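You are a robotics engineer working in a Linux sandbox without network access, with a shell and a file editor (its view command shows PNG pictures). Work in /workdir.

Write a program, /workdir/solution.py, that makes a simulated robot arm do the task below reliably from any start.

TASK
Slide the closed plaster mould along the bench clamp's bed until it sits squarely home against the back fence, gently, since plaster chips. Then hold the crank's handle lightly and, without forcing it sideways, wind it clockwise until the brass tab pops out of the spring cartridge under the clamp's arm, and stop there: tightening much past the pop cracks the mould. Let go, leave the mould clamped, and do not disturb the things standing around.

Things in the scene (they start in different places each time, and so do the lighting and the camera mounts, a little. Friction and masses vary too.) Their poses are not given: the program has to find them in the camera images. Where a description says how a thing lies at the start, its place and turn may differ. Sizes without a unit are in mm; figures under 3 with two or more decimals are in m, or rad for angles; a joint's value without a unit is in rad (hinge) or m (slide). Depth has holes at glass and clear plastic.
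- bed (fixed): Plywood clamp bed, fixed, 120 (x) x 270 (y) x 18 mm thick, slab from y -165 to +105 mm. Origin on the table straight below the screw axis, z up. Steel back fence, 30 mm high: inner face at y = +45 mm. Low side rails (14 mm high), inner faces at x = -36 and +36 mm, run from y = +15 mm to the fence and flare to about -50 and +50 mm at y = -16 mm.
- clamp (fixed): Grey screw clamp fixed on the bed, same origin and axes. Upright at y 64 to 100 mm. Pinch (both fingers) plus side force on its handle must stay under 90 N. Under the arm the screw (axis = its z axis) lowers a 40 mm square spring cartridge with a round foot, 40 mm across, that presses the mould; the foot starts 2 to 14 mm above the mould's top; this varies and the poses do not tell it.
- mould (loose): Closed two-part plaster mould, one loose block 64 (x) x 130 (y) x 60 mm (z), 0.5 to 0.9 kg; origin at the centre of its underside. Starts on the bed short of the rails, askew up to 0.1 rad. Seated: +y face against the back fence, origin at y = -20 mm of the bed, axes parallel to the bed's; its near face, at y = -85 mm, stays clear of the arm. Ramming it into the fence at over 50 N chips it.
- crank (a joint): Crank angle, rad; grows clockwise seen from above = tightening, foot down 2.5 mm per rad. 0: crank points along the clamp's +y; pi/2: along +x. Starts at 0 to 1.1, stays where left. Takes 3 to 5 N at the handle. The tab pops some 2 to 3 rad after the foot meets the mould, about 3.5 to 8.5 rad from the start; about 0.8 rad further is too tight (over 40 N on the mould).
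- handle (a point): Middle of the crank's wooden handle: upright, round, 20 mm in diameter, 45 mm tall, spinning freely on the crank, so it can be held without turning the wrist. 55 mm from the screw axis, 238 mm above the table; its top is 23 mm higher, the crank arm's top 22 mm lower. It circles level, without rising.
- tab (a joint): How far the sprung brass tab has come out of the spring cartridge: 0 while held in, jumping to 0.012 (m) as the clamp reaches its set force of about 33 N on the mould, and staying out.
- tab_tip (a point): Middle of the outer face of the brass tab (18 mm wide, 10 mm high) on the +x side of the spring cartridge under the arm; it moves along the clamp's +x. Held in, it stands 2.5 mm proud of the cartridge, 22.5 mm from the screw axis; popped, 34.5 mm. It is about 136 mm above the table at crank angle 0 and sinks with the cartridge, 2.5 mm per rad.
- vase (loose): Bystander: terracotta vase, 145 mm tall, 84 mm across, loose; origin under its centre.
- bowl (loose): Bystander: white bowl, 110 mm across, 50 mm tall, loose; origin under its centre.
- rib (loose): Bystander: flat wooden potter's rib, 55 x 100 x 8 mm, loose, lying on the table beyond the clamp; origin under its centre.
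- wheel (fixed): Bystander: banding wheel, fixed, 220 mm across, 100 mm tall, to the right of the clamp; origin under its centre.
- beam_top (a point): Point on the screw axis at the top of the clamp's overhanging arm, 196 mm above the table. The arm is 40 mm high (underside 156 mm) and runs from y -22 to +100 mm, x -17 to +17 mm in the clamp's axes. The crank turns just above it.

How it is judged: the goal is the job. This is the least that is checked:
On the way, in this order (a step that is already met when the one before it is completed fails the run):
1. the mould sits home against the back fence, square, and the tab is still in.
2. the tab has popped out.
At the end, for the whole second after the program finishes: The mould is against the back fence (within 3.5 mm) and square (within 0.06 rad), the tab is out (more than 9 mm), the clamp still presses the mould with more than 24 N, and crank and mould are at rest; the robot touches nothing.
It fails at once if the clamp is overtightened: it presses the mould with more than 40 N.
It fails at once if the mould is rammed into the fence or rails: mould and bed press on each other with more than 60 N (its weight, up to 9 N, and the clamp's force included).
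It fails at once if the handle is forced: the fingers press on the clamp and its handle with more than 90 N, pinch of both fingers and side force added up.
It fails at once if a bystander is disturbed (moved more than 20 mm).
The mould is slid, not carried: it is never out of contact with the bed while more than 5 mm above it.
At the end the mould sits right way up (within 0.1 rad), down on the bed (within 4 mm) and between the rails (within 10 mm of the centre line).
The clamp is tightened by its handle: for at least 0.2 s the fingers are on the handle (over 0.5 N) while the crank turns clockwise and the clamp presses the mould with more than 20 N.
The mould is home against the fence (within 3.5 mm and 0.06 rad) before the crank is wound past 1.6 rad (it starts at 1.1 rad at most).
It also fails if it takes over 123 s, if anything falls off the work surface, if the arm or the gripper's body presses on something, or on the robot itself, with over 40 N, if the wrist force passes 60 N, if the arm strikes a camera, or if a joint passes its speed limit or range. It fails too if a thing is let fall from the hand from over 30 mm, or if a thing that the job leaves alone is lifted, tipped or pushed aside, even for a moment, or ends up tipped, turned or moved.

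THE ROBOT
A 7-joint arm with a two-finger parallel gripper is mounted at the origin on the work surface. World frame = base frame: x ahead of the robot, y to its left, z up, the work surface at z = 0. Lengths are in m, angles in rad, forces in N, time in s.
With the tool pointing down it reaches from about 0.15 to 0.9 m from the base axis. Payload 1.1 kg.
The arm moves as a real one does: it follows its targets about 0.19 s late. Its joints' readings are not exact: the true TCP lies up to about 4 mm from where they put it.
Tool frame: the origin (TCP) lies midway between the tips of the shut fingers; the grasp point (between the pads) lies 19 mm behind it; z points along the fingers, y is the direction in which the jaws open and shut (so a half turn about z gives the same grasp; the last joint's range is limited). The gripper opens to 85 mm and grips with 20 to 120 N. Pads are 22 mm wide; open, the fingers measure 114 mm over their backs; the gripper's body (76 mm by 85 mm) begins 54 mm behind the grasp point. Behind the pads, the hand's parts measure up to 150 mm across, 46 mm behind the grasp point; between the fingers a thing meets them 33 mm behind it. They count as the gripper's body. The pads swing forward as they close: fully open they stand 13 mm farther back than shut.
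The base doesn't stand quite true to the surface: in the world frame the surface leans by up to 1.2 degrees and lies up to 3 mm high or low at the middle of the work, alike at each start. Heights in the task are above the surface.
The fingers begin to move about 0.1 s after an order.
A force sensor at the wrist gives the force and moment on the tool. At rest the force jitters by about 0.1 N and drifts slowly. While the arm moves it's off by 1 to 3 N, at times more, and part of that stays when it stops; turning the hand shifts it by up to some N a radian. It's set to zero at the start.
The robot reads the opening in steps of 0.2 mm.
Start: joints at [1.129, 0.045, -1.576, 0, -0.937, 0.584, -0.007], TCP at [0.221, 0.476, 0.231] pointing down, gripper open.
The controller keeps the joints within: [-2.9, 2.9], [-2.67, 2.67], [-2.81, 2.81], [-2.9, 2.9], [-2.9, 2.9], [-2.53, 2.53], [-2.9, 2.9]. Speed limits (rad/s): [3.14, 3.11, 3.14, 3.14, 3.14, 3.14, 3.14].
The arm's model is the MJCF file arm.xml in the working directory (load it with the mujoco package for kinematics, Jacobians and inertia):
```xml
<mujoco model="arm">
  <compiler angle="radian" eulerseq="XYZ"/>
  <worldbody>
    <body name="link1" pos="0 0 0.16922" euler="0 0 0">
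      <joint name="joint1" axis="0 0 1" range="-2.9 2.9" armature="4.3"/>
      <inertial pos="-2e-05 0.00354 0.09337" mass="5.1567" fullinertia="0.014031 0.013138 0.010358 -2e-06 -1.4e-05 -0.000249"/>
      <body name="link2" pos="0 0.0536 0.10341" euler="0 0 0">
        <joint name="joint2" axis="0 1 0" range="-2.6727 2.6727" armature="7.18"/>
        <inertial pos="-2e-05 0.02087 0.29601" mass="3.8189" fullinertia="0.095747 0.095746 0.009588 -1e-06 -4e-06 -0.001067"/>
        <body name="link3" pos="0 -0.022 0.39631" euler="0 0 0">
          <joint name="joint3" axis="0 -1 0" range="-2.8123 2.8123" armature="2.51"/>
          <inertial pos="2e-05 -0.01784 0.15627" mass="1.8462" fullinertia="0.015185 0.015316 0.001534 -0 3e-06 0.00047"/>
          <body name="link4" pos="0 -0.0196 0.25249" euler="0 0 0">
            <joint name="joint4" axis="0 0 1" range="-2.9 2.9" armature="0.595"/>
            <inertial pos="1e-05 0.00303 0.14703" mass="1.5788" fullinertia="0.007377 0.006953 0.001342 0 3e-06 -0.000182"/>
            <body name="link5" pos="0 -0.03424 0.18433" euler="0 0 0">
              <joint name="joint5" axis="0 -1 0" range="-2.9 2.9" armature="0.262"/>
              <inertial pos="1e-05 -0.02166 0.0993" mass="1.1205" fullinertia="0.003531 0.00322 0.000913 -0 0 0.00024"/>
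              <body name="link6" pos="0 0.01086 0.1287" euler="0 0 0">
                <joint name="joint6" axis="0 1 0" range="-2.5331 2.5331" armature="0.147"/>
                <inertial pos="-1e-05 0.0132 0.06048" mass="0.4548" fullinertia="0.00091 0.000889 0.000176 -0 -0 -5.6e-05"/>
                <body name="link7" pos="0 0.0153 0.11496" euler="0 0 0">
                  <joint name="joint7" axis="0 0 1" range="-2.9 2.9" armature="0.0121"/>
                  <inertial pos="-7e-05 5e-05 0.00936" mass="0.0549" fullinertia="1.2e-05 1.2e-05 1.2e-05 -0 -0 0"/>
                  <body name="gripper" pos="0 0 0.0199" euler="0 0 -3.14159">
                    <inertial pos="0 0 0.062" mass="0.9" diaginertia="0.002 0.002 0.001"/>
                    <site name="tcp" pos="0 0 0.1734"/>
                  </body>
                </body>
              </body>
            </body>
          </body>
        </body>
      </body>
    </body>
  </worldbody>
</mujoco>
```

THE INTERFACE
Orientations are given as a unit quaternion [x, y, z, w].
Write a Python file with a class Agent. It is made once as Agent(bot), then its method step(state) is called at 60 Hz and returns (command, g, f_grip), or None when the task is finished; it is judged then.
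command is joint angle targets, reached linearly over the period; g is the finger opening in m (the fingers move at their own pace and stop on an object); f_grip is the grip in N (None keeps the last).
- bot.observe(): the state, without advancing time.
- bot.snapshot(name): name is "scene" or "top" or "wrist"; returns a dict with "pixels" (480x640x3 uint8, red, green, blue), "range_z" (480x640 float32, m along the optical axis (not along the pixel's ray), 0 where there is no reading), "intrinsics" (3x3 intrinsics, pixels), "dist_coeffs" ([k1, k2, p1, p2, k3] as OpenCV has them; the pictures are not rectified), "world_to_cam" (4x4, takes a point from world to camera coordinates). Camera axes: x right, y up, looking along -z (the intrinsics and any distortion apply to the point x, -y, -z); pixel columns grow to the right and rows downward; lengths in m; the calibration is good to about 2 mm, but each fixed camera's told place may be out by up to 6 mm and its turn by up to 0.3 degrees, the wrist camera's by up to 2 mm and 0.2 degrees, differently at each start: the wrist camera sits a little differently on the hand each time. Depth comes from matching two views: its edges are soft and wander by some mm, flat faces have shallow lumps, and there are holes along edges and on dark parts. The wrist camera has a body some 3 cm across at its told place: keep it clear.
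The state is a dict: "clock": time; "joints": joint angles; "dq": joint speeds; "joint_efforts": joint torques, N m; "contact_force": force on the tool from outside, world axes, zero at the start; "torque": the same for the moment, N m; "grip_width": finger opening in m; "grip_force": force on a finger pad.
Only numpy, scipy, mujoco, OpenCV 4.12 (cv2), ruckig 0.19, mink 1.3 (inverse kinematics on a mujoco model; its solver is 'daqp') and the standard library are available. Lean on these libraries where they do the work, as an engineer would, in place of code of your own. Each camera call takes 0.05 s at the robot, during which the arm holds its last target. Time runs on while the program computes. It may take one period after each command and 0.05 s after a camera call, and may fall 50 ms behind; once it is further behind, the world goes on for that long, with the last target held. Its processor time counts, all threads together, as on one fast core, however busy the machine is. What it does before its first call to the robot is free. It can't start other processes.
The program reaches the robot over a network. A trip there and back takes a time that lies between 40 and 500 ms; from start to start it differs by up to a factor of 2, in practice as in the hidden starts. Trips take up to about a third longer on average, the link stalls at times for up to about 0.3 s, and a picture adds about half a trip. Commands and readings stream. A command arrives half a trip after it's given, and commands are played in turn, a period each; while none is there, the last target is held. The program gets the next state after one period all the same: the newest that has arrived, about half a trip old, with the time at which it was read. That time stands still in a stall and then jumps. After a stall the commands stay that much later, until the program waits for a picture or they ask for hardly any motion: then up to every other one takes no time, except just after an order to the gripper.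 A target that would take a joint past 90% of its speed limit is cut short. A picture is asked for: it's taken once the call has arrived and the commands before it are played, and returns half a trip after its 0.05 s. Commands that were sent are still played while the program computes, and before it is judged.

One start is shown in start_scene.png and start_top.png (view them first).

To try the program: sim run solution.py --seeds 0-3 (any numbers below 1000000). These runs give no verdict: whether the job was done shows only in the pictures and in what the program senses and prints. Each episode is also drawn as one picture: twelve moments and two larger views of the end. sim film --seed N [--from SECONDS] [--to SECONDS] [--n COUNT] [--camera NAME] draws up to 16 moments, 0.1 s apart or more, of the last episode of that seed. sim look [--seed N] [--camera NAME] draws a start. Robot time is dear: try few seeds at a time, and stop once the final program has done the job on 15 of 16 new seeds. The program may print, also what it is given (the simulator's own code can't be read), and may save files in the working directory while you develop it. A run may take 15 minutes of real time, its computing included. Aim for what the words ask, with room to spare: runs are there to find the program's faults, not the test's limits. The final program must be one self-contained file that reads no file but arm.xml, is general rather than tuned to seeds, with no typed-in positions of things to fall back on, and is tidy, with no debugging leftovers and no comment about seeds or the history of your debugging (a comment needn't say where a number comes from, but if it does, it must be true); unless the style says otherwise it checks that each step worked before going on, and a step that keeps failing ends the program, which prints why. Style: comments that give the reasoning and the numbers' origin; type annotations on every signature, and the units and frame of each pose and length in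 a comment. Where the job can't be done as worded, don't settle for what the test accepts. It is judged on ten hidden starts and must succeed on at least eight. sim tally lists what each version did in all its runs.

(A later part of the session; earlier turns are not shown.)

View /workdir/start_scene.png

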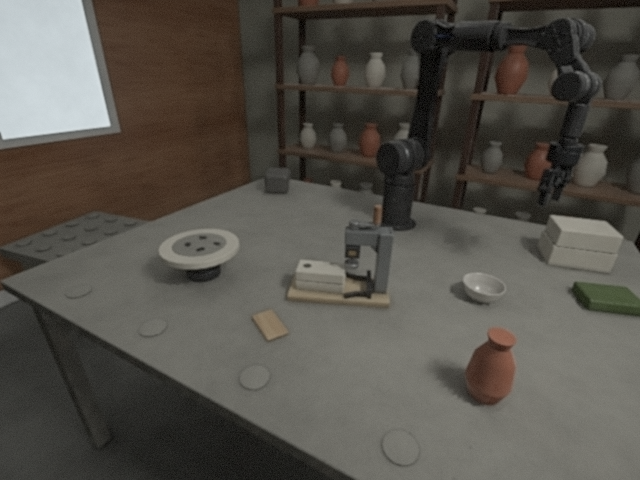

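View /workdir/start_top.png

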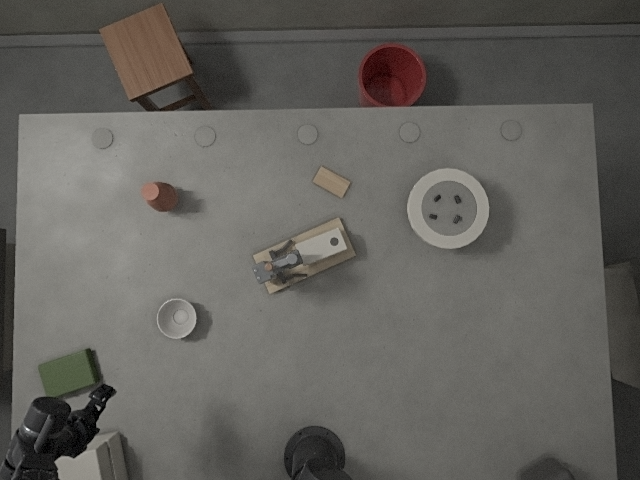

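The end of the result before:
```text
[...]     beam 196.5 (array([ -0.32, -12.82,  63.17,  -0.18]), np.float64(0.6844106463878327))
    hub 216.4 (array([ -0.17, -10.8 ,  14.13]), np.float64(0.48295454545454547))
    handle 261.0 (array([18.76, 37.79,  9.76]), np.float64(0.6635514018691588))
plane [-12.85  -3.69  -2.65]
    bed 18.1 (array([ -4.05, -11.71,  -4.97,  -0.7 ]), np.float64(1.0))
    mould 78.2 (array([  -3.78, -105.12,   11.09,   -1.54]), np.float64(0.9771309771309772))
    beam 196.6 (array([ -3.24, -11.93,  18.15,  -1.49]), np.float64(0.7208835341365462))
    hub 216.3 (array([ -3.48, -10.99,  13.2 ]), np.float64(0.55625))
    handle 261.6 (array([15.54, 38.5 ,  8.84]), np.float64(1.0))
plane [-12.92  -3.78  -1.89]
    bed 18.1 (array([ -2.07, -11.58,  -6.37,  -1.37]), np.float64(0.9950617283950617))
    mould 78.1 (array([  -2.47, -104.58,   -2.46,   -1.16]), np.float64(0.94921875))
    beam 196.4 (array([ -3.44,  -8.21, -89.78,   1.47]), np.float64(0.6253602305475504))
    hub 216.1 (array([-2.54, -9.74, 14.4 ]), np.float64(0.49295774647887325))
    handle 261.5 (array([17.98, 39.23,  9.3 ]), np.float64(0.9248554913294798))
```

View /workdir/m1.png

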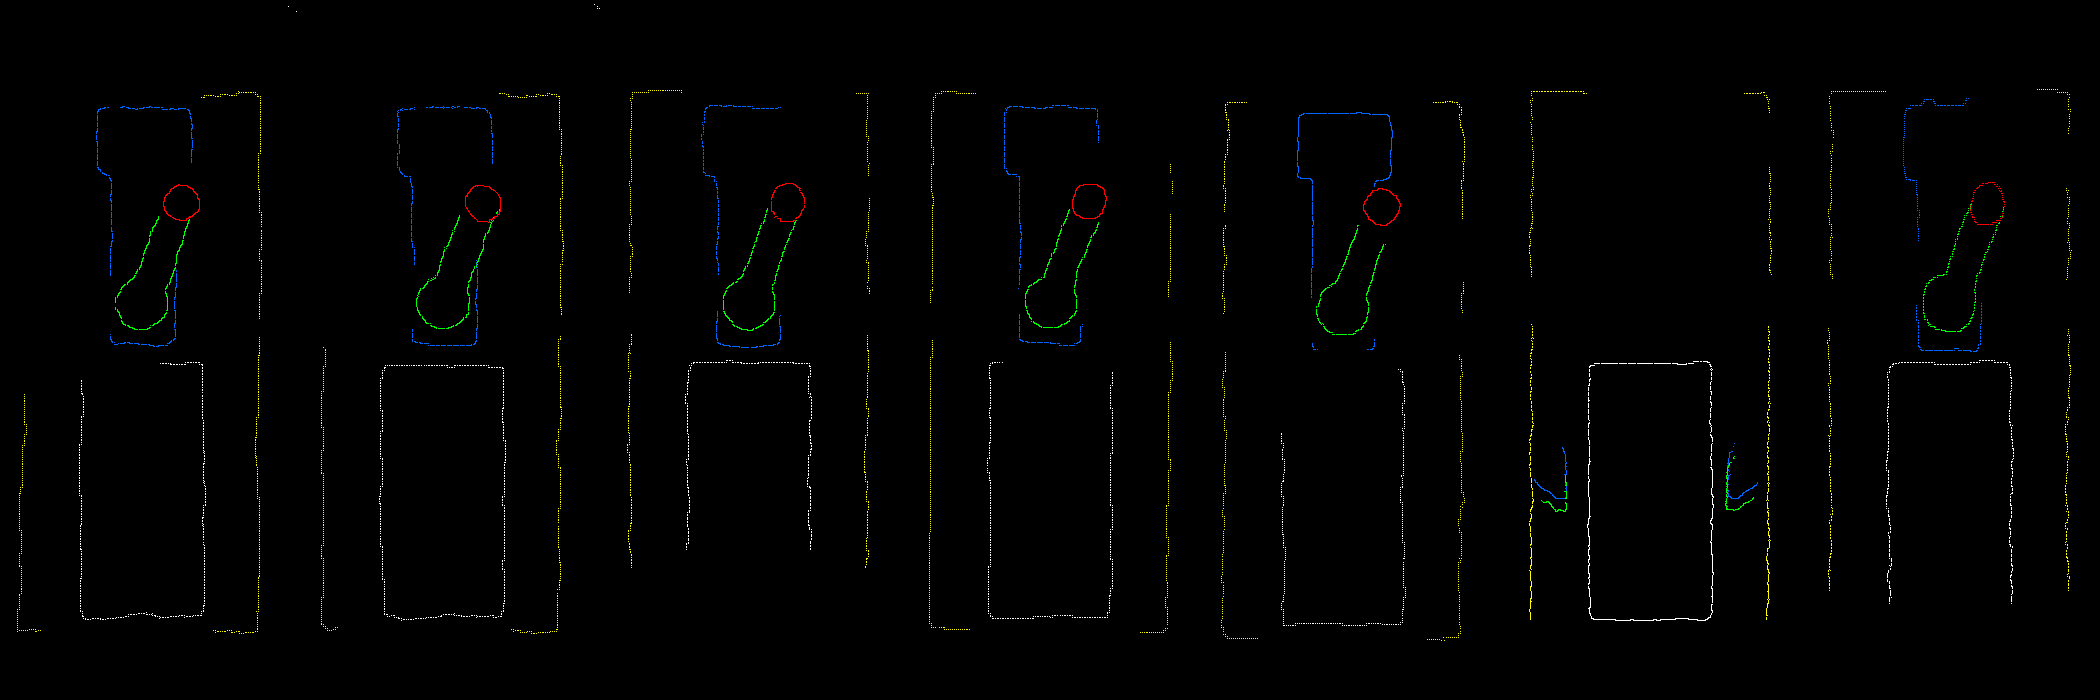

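```bash
cd /workdir; cat > solution.py <<'E'
"""Seat a plaster mould in a bench clamp, then wind the clamp until its tab pops.

1. The top camera finds the clamp roughly; two wrist pictures fix it precisely.
2. The fingers take the mould by its near end, square it and slide it until the fence is felt.
3. The fingers take the handle and wind it in short steps, looking at the tab after each one.

Units are m, rad, N and s. A pose is a 4x4 matrix. "World" is the robot's base frame. The "clamp
frame" has its origin on the table below the screw, z up and +y towards the fence.
"""
from collections.abc import Callable, Iterator
from dataclasses import dataclass
from typing import Any

import cv2
import mink
import mujoco
import numpy as np
from ruckig import InputParameter, Ruckig, Trajectory
from scipy.optimize import least_squares
from scipy.spatial.transform import Rotation

Array = np.ndarray
Motion = Iterator[Array]  # joint targets (rad), one per period

PERIOD = 1 / 60  # s

# Sizes from the task description: m, clamp frame.
BED_TOP = 0.018
BED_CENTRE = np.array([0.0, -0.030])
BED_HALF = np.array([0.060, 0.135])
MOULD_TOP = 0.078
MOULD_HALF = np.array([0.032, 0.065])
SEATED_Y = -0.020
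BEAM_TOP = 0.196
BEAM_CENTRE_Y = 0.039
CRANK_RADIUS = 0.055
HANDLE_TOP = 0.261
HANDLE_DIAMETER = 0.020
TAB_HEIGHT = 0.136  # of its middle, at crank angle 0
SCREW_LEAD = 0.0025  # m/rad

OPEN = 0.085  # m, the widest finger opening
LOOK_HEIGHT = 0.33  # m above the table: the fingertips pass 70 mm over the handle

# Hold on the mould. The pads lie 20 mm from its near face and the hand leans back, which keeps
# the gripper's body some 20 mm from the cartridge and the clamp's arm when the mould is home.
MOULD_HOLD = np.array([0.0, -0.040, 0.046])  # TCP: m from the mould's centre, z above the table
MOULD_LEAN = 0.3  # rad
MOULD_GRIP = 30.0  # N
CREEP_ZONE = 0.006  # m either side of the expected seat; the pictures are good to about 2 mm
CREEP_SPEED = 0.002  # m/s: about 1 mm of overrun in the half second the arm takes to react
FENCE_FORCE = 7.0  # N above the sliding friction: over twice the sensor's 3 N error in motion

# Hold on the handle. The wrist camera rides on the tab's side of the clamp; a slight lean puts it
# far enough out to see past the crank's end and still keeps the tab in frame half a turn later.
HANDLE_HOLD_HEIGHT = 0.226  # TCP, m above the table: 10 mm over the crank arm
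HANDLE_LEAN = 0.07  # rad
HANDLE_GRIP = 20.0  # N, the lightest the gripper gives
WIND_STEP = 0.2  # rad between looks: a quarter of the 0.8 rad from the pop to too tight
EARLY_STEP = 0.5  # rad between looks while the pop is still out of reach
EARLY_TRAVEL = 2.5  # rad; the earliest pop comes about 3.5 rad from the start
MAX_TRAVEL = 9.3  # rad; the latest pop (about 8.5 rad) plus the 0.8 rad allowed after it
YIELD = 0.0001  # m/N


class StepFailed(Exception):
    """A step did not work; the message says why."""


# ---------------------------------------------------------------------------------- geometry


def transform(pose: Array, points: Array) -> Array:
    """Map points (..., 3; m) from the pose's own frame into its parent frame."""
    return points @ pose[:3, :3].T + pose[:3, 3]


def planar_pose(x: float, y: float, yaw: float) -> Array:
    """Pose shifted by x, y (m) and turned by yaw (rad) about z of its parent frame."""
    pose = np.eye(4)
    pose[:3, :3] = Rotation.from_euler("z", yaw).as_matrix()
    pose[:2, 3] = x, y
    return pose


def upright_pose(origin: Array, up: Array, ahead: Array) -> Array:
    """World pose at origin (m) with z along up and y as near to ahead as that allows."""
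    z = up / np.linalg.norm(up)
    x = np.cross(ahead, z)
    x /= np.linalg.norm(x)
    pose = np.eye(4)
    pose[:3] = np.column_stack([x, np.cross(z, x), z, origin])
    return pose


def hand_pose(position: Array | tuple[float, ...], yaw: float, lean: float = 0.0) -> Array:
    """Downward TCP pose at position (m, in the caller's frame).

    The wrist camera lies in direction yaw (rad from +x); lean (rad) tips the wrist that way too.
    """
    pose = np.eye(4)
    pose[:3, :3] = Rotation.from_euler("ZYX", [yaw, lean, np.pi]).as_matrix()
    pose[:3, 3] = position
    return pose


def shifted(pose: Array, shift: Array) -> Array:
    """The pose moved by shift (m, in its parent frame)."""
    moved = pose.copy()
    moved[:3, 3] += shift
    return moved


def crank_direction(angle: float) -> Array:
    """Unit vector (clamp frame) from the screw to the handle at a crank angle (rad)."""
    return np.array([np.sin(angle), np.cos(angle), 0.0])


# -------------------------------------------------------------------------------- perception


def back_project(shot: dict[str, Any], pixels: Array) -> Array:
    """World points (..., 3; m) seen at pixels (..., 2; column, row); NaN where depth is missing."""
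    rays = cv2.undistortPoints(pixels.reshape(-1, 1, 2).astype(float), shot["intrinsics"],
                               np.asarray(shot["dist_coeffs"])).reshape(pixels.shape)
    depth = shot["range_z"][pixels[..., 1], pixels[..., 0]]
    depth = np.where(depth > 0, depth, np.nan)
    points = np.stack([rays[..., 0] * depth, -rays[..., 1] * depth, -depth], axis=-1)
    return transform(np.linalg.inv(shot["world_to_cam"]), points)


def point_cloud(shot: dict[str, Any]) -> Array:
    """World point (m) of every pixel."""
    rows, columns = shot["range_z"].shape
    return back_project(shot, np.stack(np.meshgrid(np.arange(columns), np.arange(rows)), axis=-1))


def lay_on_table(cloud: Array, pose: Array) -> Array:
    """The world pose, dropped onto and levelled with the table plane in cloud (world, m)."""
    points = cloud[::4, ::4].reshape(-1, 3)
    points = points[np.abs(points[:, 2]) < 0.03]  # the table is z = 0 to 3 mm and 1.2 degrees
    if len(points) < 1000:
        raise StepFailed("the table is not in the picture")
    design = np.column_stack([points[:, :2] - pose[:2, 3], np.ones(len(points))])
    plane = np.array([0.0, 0.0, np.median(points[:, 2])])
    for band in (0.010, 0.005, 0.003, 0.002):  # m; narrowing sheds the bed and the flat rib
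        near = np.abs(design @ plane - points[:, 2]) < band
        plane = np.linalg.lstsq(design[near], points[near, 2], rcond=None)[0]
    return upright_pose(np.append(pose[:2, 3], plane[2]), np.append(-plane[:2], 1.0), pose[:3, 1])


def blobs(cloud: Array, mask: Array) -> list[Array]:
    """Points of each connected patch of the mask, largest first; specks are dropped."""
    count, labels, stats, _ = cv2.connectedComponentsWithStats(mask.astype(np.uint8))
    order = sorted(range(1, count), key=lambda i: -stats[i, cv2.CC_STAT_AREA])
    return [cloud[labels == i] for i in order if stats[i, cv2.CC_STAT_AREA] > 100]


def find_clamp(shot: dict[str, Any]) -> Array:
    """Rough world pose of the clamp from the top camera.

    The clamp is the flat-topped bar at the beam's height with a mould-high block off one end.
    """
    world = point_cloud(shot)
    table = lay_on_table(world, np.eye(4))
    cloud = transform(np.linalg.inv(table), world)
    height = cloud[..., 2]
    for beam in blobs(cloud, (height > BEAM_TOP - 0.02) & (height < HANDLE_TOP + 0.02)):
        centre, sides, _ = cv2.minAreaRect(beam[:, :2].astype(np.float32))
        # The beam is 122 mm long; the crank on it widens the patch and lifts its median height.
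        if not 0.10 < max(sides) < 0.16 or abs(np.median(beam[:, 2]) - BEAM_TOP) > 0.025:
            continue
        flat = beam[np.abs(beam[:, 2] - BEAM_TOP) < 0.008, :2].astype(np.float32)
        if len(flat) < 50:
            continue
        centre = np.array(cv2.minAreaRect(flat)[0])
        near = np.linalg.norm(cloud[..., :2] - centre, axis=-1) < 0.22  # m, out to the bed's end
        moulds = blobs(cloud, near & (np.abs(height - MOULD_TOP) < 0.01))
        if moulds:
            ahead = centre - moulds[0][:, :2].mean(axis=0)
            ahead /= np.linalg.norm(ahead)
            origin = centre - BEAM_CENTRE_Y * ahead
            return table @ planar_pose(*origin, np.arctan2(-ahead[0], ahead[1]))
    raise StepFailed("the clamp and its mould are not in the top picture")


def outline(cloud: Array, eye: Array, height: float, band: float) -> Array:
    """Rim (n, 2; m) of the level face within band of height, around the bed.

    cloud and the camera position eye are in a rough clamp frame. Only edges that drop away count,
    since the others are the outlines of things in front.
    """
    z = cloud[..., 2]
    around = np.all(np.abs(cloud[..., :2] - BED_CENTRE) < BED_HALF + 0.04, axis=-1)
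    face = (around & (np.abs(z - height) < band)).astype(np.uint8)
    face = cv2.morphologyEx(face, cv2.MORPH_CLOSE, np.ones((3, 3)))  # fills depth dropouts
    face = cv2.morphologyEx(face, cv2.MORPH_OPEN, np.ones((5, 5)))  # sheds slices of walls
    rim = (face > cv2.erode(face, np.ones((3, 3)))) & np.isfinite(z)
    rim &= cv2.dilate((z > height + band).astype(np.uint8), np.ones((9, 9))) == 0
    rim &= cv2.dilate((z < height - band).astype(np.uint8), np.ones((7, 7))) > 0
    if rim.sum() < 30:
        raise StepFailed(f"nothing to be seen {height * 1000:.0f} mm above the table")
    # Depth is soft at an edge, so each pixel's ray is cut with the face's own plane instead.
    rays = cloud[rim] - eye
    return (eye + rays * (np.nanmedian(z[face > 0]) - eye[2]) / rays[:, 2:])[:, :2]


def robust_fit(misfit: Callable[[Array], Array], guess: list[float], name: str) -> Array:
    """Parameters that minimise misfit (m per rim point), provided that most points agree."""
    rough = least_squares(misfit, guess, loss="soft_l1", f_scale=0.002)
    fine = least_squares(misfit, rough.x, loss="cauchy", f_scale=0.001)
    if np.mean(np.abs(fine.fun) < 0.002) < 0.7:
        raise StepFailed(f"the {name}'s outline does not have the expected shape")
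    return fine.x


def fit_rectangle(rim: Array, half: Array, centre: Array, name: str) -> Array:
    """Centre x, y (m) and yaw (rad), in the rim's frame, of a rectangle with half-sides half."""
    def misfit(p: Array) -> Array:
        local = (rim - p[:2]) @ planar_pose(0.0, 0.0, p[2])[:2, :2]
        return np.max(np.abs(local) - half, axis=1) - p[3]  # p[3]: soft edges shrink the outline

    return robust_fit(misfit, [*centre, 0.0, 0.0], name)[:3]


@dataclass
class Survey:
    """What one wrist picture shows."""

    clamp: Array  # world pose
    hand: Array  # world pose of the TCP when the picture was taken
    cloud: Array  # m, clamp frame
    eye: Array  # the camera's position: m, clamp frame

    @classmethod
    def of(cls, shot: dict[str, Any], rough: Array, hand: Array) -> "Survey":
        """Refine the clamp's rough world pose on the table plane and the bed's outline."""
        cloud, eye = point_cloud(shot), np.linalg.inv(shot["world_to_cam"])[:3, 3]
        rough = lay_on_table(cloud, rough)
        inward = np.linalg.inv(rough)
        rim = outline(transform(inward, cloud), transform(inward, eye), BED_TOP, 0.007)
        bed = planar_pose(*fit_rectangle(rim, BED_HALF, BED_CENTRE, "bed"))
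        clamp = rough @ bed @ planar_pose(*-BED_CENTRE, 0.0)
        inward = np.linalg.inv(clamp)
        return cls(clamp, hand, transform(inward, cloud), transform(inward, eye))

    def mould(self) -> Array:
        """The mould's x, y (m) and yaw (rad) in the clamp frame."""
        rim = outline(self.cloud, self.eye, MOULD_TOP, 0.005)
        # The near end is always in view, whereas the far one may be under the clamp's arm.
        centre = np.array([0.0, np.percentile(rim[:, 1], 3) + MOULD_HALF[1]])
        return fit_rectangle(rim, MOULD_HALF, centre, "mould")

    def crank_angle(self) -> float:
        """Crank angle (rad, -pi to pi), from the round top of the handle."""
        rim = outline(self.cloud, self.eye, HANDLE_TOP, 0.004)
        x, y, _ = robust_fit(lambda p: np.linalg.norm(rim - p[:2], axis=1) - p[2],
                             [*np.median(rim, axis=0), HANDLE_DIAMETER / 2], "handle")
        if abs(np.hypot(x, y) - CRANK_RADIUS) > 0.006:
            raise StepFailed("the handle does not lie on the crank's circle")
        return float(np.arctan2(x, y))


def cancel_mount_error(first: Survey, second: Survey) -> Array:
    """World pose of the clamp from two surveys with the hand turned a quarter turn in between.

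    The camera's mounting error turns with the hand and the clamp does not, so a point is seen at
    its true place plus (hand rotation) x (error), and two sightings give both.
    """
    turn_a, turn_b = first.hand[:3, :2], second.hand[:3, :2]

    def true_place(height: float) -> Array:
        a, b = (transform(s.clamp, np.array([0.0, 0.0, height])) for s in (first, second))
        error = np.linalg.lstsq(turn_a - turn_b, a - b, rcond=None)[0]
        if np.linalg.norm(error) > 0.008:  # m; the mount's tolerances explain about 4 mm
            raise StepFailed("two pictures disagree on where the clamp is")
        return (a + b - (turn_a + turn_b) @ error) / 2

    foot, top = true_place(0.0), true_place(HANDLE_TOP)
    return upright_pose(foot, top - foot, first.clamp[:3, 1] + second.clamp[:3, 1])


def tab_is_out(shot: dict[str, Any], clamp: Array, angle: float) -> bool | None:
    """Whether the tab is out at a crank angle (rad); None if the wrist picture cannot tell.

    clamp is the world pose. Looks along the rays through the patch that only a popped tab covers:
    they end on the tab, or go on to the mould or the bed, at least 30 mm further down.
    """
    top = TAB_HEIGHT + 0.005 - SCREW_LEAD * angle
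    x, y = np.meshgrid(np.linspace(0.027, 0.033, 9), np.linspace(-0.005, 0.005, 13))
    patch = np.column_stack([x.ravel(), y.ravel(), np.full(x.size, top)])
    seen = transform(shot["world_to_cam"] @ clamp, patch) * [1, -1, -1]
    pixels = cv2.projectPoints(seen, np.zeros(3), np.zeros(3), shot["intrinsics"],
                               np.asarray(shot["dist_coeffs"]))[0].reshape(-1, 2)
    pixels = np.round(pixels).astype(int)
    pixels = pixels[np.all((pixels >= 0) & (pixels < shot["range_z"].shape[::-1]), axis=1)]
    if len(pixels) == 0:
        return None
    drop = top - transform(np.linalg.inv(clamp), back_project(shot, pixels))[:, 2]
    on_tab, beyond = np.sum(np.abs(drop) < 0.012), np.sum(drop > 0.012)
    if on_tab + beyond < 0.25 * len(patch):
        return None
    return bool(on_tab > beyond)


# ------------------------------------------------------------------------------------ motion


def progress(length: float, speed: float, acceleration: float = 0.5) -> Array:
    """Share of a path (length in m) covered after each period, rest to rest and jerk-limited."""
    length = max(length, 1e-5)
    request, trajectory = InputParameter(1), Trajectory(1)
    request.target_position = [length]
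    request.max_velocity, request.max_acceleration, request.max_jerk = [speed], [acceleration], [4.0]
    Ruckig(1).calculate(request, trajectory)
    times = np.minimum(np.arange(PERIOD, trajectory.duration + PERIOD, PERIOD), trajectory.duration)
    return np.array([trajectory.at_time(t)[0][0] for t in times]) / length


class Arm:
    """Turns world poses of the TCP into joint targets."""

    def __init__(self, model: mujoco.MjModel, joints: Array) -> None:
        self.configuration = mink.Configuration(model, joints)
        self.reach = mink.FrameTask("tcp", "site", position_cost=1.0, orientation_cost=0.3)
        # Keeping joint 5 at its start angle uses up the one spare degree of freedom.
        self.posture = mink.PostureTask(model, cost=np.array([0, 0, 0, 0, 0.05, 0, 0]))
        self.posture.set_target(joints)
        # The last commanded world pose of the TCP.
        self.pose = self.configuration.get_transform_frame_to_world("tcp", "site").as_matrix()

    def aim(self, pose: Array) -> Array:
        """Joint targets (rad) for a world pose close to the last one."""
        self.reach.set_target(mink.SE3.from_matrix(pose))
        for _ in range(2):
            change = mink.solve_ik(self.configuration, [self.reach, self.posture], 1.0, "daqp", 1e-6)
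            self.configuration.integrate_inplace(change, 1.0)
        self.pose = pose
        return self.configuration.q

    def line(self, goal: Array, speed: float = 0.3) -> Motion:
        """Straight move to a world pose at speed (m/s); a radian of turn counts as 0.2 m."""
        start = self.pose
        shift = goal[:3, 3] - start[:3, 3]
        turn = Rotation.from_matrix(goal[:3, :3] @ start[:3, :3].T).as_rotvec()
        for share in progress(max(np.linalg.norm(shift), 0.2 * np.linalg.norm(turn)), speed):
            pose = shifted(start, share * shift)
            pose[:3, :3] = Rotation.from_rotvec(share * turn).as_matrix() @ start[:3, :3]
            yield self.aim(pose)

    def hold(self, seconds: float) -> Motion:
        """Stay at the last target."""
        for _ in range(round(seconds / PERIOD)):
            yield self.configuration.q


# -------------------------------------------------------------------------------------- task


class Agent:
    """Runs the job as one generator that yields a joint target each period."""

    def __init__(self, bot: Any) -> None:
        self.bot = bot
        model = mujoco.MjModel.from_xml_path("arm.xml")
        self.state = bot.observe()
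        self.arm = Arm(model, np.array(self.state["joints"]))
        self.opening, self.grip = OPEN, HANDLE_GRIP  # m, N
        self.clamp = np.eye(4)  # world pose, once it has been found
        self.readings: list[Array] = []  # the last 0.1 s of wrist forces: N, world
        self.tare = np.zeros(3)  # N, world
        self.job = self.run()

    def step(self, state: dict[str, Any]) -> tuple[Array, float, float] | None:
        """Joint targets (rad), finger opening (m) and grip (N); None when the job has ended."""
        self.state = state
        self.readings = self.readings[-5:] + [np.array(state["contact_force"])]
        command = next(self.job, None)
        return None if command is None else (command, self.opening, self.grip)

    def run(self) -> Motion:
        """The whole job. It ends with the hand open and clear, whether or not it worked."""
        try:
            survey = yield from self.locate()
            survey = yield from self.seat_mould(survey)
            yield from self.wind(survey.crank_angle())
            print("Done: the mould is home and the tab has popped.")
        except StepFailed as reason:
            print(f"Stopped: {reason}.")
            yield from self.withdraw(OPEN)
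        yield from self.arm.hold(0.3)

    # -- sensing

    def force(self) -> Array:
        """Outside force on the hand since the last taring: N, clamp frame."""
        return (np.mean(self.readings, axis=0) - self.tare) @ self.clamp[:3, :3]

    def zero_force(self) -> Motion:
        """Tare the sensor at rest, as its zero shifts by some N whenever the hand turns."""
        yield from self.arm.hold(0.7)
        self.tare = np.mean(self.readings, axis=0)

    def guarded(self, motion: Motion, limit: float, doing: str) -> Motion:
        """Play a motion, but give up if the force on the hand passes limit (N)."""
        for command in motion:
            if np.linalg.norm(self.force()) > limit:
                raise StepFailed(f"over {limit:.0f} N on the hand while {doing}")
            yield command

    def look(self, yaw: float) -> Iterator[Array]:
        """Survey the clamp from above, with the camera in direction yaw (rad, clamp frame)."""
        yield from self.arm.line(self.clamp @ hand_pose((-0.01, -0.04, LOOK_HEIGHT), yaw))
        for attempts_left in (2, 1, 0):
            yield from self.arm.hold(0.5)  # the arm runs 0.19 s late, then has to settle
            try:
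                return Survey.of(self.bot.snapshot("wrist"), self.clamp, self.arm.pose)
            except StepFailed:
                if not attempts_left:
                    raise

    def locate(self) -> Iterator[Array]:
        """Find the clamp's world pose; returns a survey that shows the whole mould."""
        self.clamp = find_clamp(self.bot.snapshot("top"))
        yield from self.rise()
        first = yield from self.look(0.0)
        second = yield from self.look(-np.pi / 2)
        self.clamp = cancel_mount_error(first, second)
        return second

    # -- the hand

    def rise(self) -> Motion:
        """Go straight up to the height at which the hand clears everything."""
        height = transform(np.linalg.inv(self.clamp), self.arm.pose[:3, 3])[2]
        yield from self.arm.line(shifted(self.arm.pose, (LOOK_HEIGHT - height) * self.clamp[:3, 2]))

    def pinch(self, width: float, grip: float, name: str) -> Motion:
        """Close with grip (N) and check that the fingers stop on a thing of this width (m)."""
        self.opening, self.grip = 0.0, grip
        for _ in range(25):
            yield from self.arm.hold(0.1)
            if self.state["grip_force"] > grip / 2:
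                break
        yield from self.arm.hold(0.3)
        if abs(self.state["grip_width"] - width) > 0.005:
            raise StepFailed(f"the fingers missed the {name}")

    def withdraw(self, opening: float) -> Motion:
        """Open the fingers to opening (m) and, once they have let go, rise clear."""
        self.opening = opening
        for _ in range(25):
            yield from self.arm.hold(0.1)
            if self.state["grip_width"] > opening - 0.005:
                break
        yield from self.rise()

    # -- the mould

    def seat_mould(self, survey: Survey) -> Iterator[Array]:
        """Slide the mould home and check it in a picture; returns the survey that shows it."""
        mould = survey.mould()
        for _ in range(2):
            yield from self.slide(mould)
            survey = yield from self.look(0.0)
            x, y, yaw = mould = survey.mould()
            print(f"Mould: {1000 * (SEATED_Y - y):.1f} mm from the fence, {1000 * x:.1f} mm off "
                  f"centre, {yaw:.3f} rad askew.")
            # The task allows 3.5 mm and 0.06 rad; the rest is left for the picture's error.
            if abs(y - SEATED_Y) < 0.0025 and abs(yaw) < 0.035:
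                return survey
            yield from self.arm.line(self.clamp @ hand_pose((0.0, -0.04, LOOK_HEIGHT), -np.pi / 2))
        raise StepFailed("the mould will not sit squarely against the fence")

    def slide(self, mould: Array) -> Motion:
        """Take the mould at x, y (m), yaw (rad) in the clamp frame and slide it to the fence."""
        def holding(x: float, y: float, yaw: float) -> Array:
            grasp = hand_pose(MOULD_HOLD, -np.pi / 2, MOULD_LEAN)
            return self.clamp @ planar_pose(x, y, yaw) @ grasp

        grasp, (_, ahead, up) = holding(*mould), self.clamp[:3, :3].T
        height = LOOK_HEIGHT - MOULD_HOLD[2]
        yield from self.arm.line(shifted(grasp, height * up))
        yield from self.arm.line(shifted(grasp, 0.045 * up))  # tips just over the mould
        yield from self.zero_force()
        yield from self.guarded(self.arm.line(grasp, 0.05), 12.0, "reaching for the mould")
        yield from self.pinch(2 * MOULD_HALF[0], MOULD_GRIP, "mould")

        # Centred and squared first, it enters the rails with 4 mm to spare on each side.
        slow_from = SEATED_Y - CREEP_ZONE
        for y in (min(mould[1] + 0.010, slow_from), slow_from):
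            motion = self.arm.line(holding(0.0, y, 0.0), 0.03)
            yield from self.guarded(motion, 30.0, "sliding the mould")
        yield from self.arm.hold(0.5)

        friction = -self.force()[1]
        for _ in range(round(2 * CREEP_ZONE / CREEP_SPEED / PERIOD)):
            if -self.force()[1] > friction + FENCE_FORCE:
                break
            yield self.arm.aim(shifted(self.arm.pose, CREEP_SPEED * PERIOD * ahead))
        yield from self.arm.hold(0.4)
        yield from self.withdraw(OPEN)

    # -- the crank

    def read_tab(self, angle: float) -> Iterator[Array]:
        """Whether the tab is out, with the crank at angle (rad)."""
        for _ in range(3):
            yield from self.arm.hold(0.15)
            out = tab_is_out(self.bot.snapshot("wrist"), self.clamp, angle)
            if out is not None:
                return out
        raise StepFailed("the tab cannot be seen, and winding blind could crack the mould")

    def wind(self, start: float) -> Motion:
        """Take the handle at crank angle start (rad) and wind until the tab is out."""
        def holding(angle: float, centre: Array) -> Array:
            position = centre + CRANK_RADIUS * crank_direction(angle)
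            return self.clamp @ hand_pose(position, 0.0, HANDLE_LEAN)

        def arc(angle: float, step: float, centre: Array, shift: Array) -> Motion:
            for share in progress(step * CRANK_RADIUS, 0.05):
                yield self.arm.aim(holding(angle + share * step, centre + share * shift))

        angle = start
        centre = np.array([0.0, 0.0, HANDLE_HOLD_HEIGHT])  # of the TCP's circle: m, clamp frame
        grasp = holding(angle, centre)
        self.opening = 0.05  # m: 15 mm either side of the handle
        yield from self.arm.line(shifted(grasp, (LOOK_HEIGHT - centre[2]) * self.clamp[:3, 2]))
        yield from self.arm.line(shifted(grasp, 0.045 * self.clamp[:3, 2]))
        yield from self.zero_force()
        yield from self.guarded(self.arm.line(grasp, 0.05), 12.0, "reaching for the handle")
        yield from self.pinch(HANDLE_DIAMETER, HANDLE_GRIP, "handle")

        while not (yield from self.read_tab(angle)):
            if angle - start > MAX_TRAVEL:
                raise StepFailed("the tab has not popped within the crank's expected travel")
            if abs(self.state["grip_width"] - HANDLE_DIAMETER) > 0.005:
                raise StepFailed("the handle has slipped from the fingers")
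            # Only the force along the circle turns the crank, so the circle gives way to the rest.
            force, outward = self.force(), crank_direction(angle)
            shift = YIELD * (force @ outward * outward + [0.0, 0.0, force[2]])
            step = EARLY_STEP if angle - start < EARLY_TRAVEL - 0.01 else WIND_STEP
            yield from self.guarded(arc(angle, step, centre, shift), 30.0, "winding")
            angle, centre = angle + step, centre + shift
        print(f"Tab out after {angle - start:.1f} rad.")
        yield from self.withdraw(0.05)
E
cat > devtail.py <<'E'

import pickle, time
class _Bot:
    def __init__(s,b,a): s.b=b;s.a=a
    def observe(s): return s.b.observe()
    def snapshot(s,n):
        o=s.b.snapshot(n);s.a.shots.append(dict(o,name=n,i=len(s.a.log),clamp=s.a.clamp,pose=s.a.arm.pose));return o
_A=Agent
_tab=tab_is_out
_ANG=[]
def tab_is_out(shot,clamp,angle):
    r=_tab(shot,clamp,angle);_ANG[0].shots[-1].update(angle=angle,res=r);return r
class Agent(_A):
    def __init__(s,bot):
        s.shots=[];s.log=[];_ANG[:]=[s];super().__init__(_Bot(bot,s))
    def step(s,st):
        r=super().step(st)
        g=s.job;names=[]
        while g is not None and hasattr(g,'gi_code'): names.append(g.gi_code.co_name);g=g.gi_yieldfrom
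        s.log.append((st,s.arm.pose,s.force(),'/'.join(names[1:]),s.clamp))
        if r is None:
            f=f'/workdir/d/r_{s.clamp[0,3]*1e3:.0f}_{s.clamp[1,3]*1e3:.0f}_{int(time.time())%100000}.pkl';pickle.dump((s.shots,s.log),open(f,'wb'));print(f)
        return r
E
cat > off.py <<'E'
import solution as S, pickle,glob,numpy as np
np.set_printoptions(precision=4,suppress=True)
for f in sorted(glob.glob('d/p1*')):
    sh,log=pickle.load(open(f,'rb'));C=S.find_clamp(sh[0])
    a,b,c=[S.Survey.of(sh[i],C,sh[i]['T']) for i in (2,4,6)]
    print(C[:3,3],S.cancel_mount_error(a,b)[:3,3],S.cancel_mount_error(a,c)[:3,3],S.cancel_mount_error(b,c)[:3,3],a.mould(),c.mould(),a.crank_angle(),c.crank_angle())
    print([S.tab_is_out(sh[i],a.clamp,a.crank_angle()) for i in (-1,-2)])
E
python off.py && cat solution.py devtail.py > dev.py && sim run dev.py --seeds 1
```

```text
[0.5799 0.1034 0.0008] [ 0.5663  0.1013 -0.001 ] [ 0.5661  0.1015 -0.0011] [ 0.5663  0.1014 -0.0011] [-0.0018 -0.0828 -0.0701] [-0.0027 -0.0836 -0.0692] 0.4890359728727801 0.47343123830487344
[False, False]
[ 0.5957  0.2309 -0.0001] [ 0.5965  0.2181 -0.0024] [ 0.5965  0.2179 -0.0024] [ 0.5964  0.2181 -0.0024] [ 0.0012 -0.0936  0.0093] [ 0.0005 -0.0937  0.009 ] 0.38050060463820823 0.35016919290774073
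[False, False]
seed 1: ran (59.48 s, 0.47 s of it while the program computed)
  peaks (forces smoothed over 0.04 s; joint_speed as a share of its limit): {'wrist_N': 27.01, 'joint_speed': 0.46}
  printed:
    Mould: 0.3 mm from the fence, 1.3 mm off centre, -0.019 rad askew.
    Tab out after 5.3 rad.
    Done: the mould is home and the tab has popped.
    /workdir/d/r_597_218_15185.pkl
seed 1 drawn, picture: /workdir/pics/film_5_1.png
1 run
```

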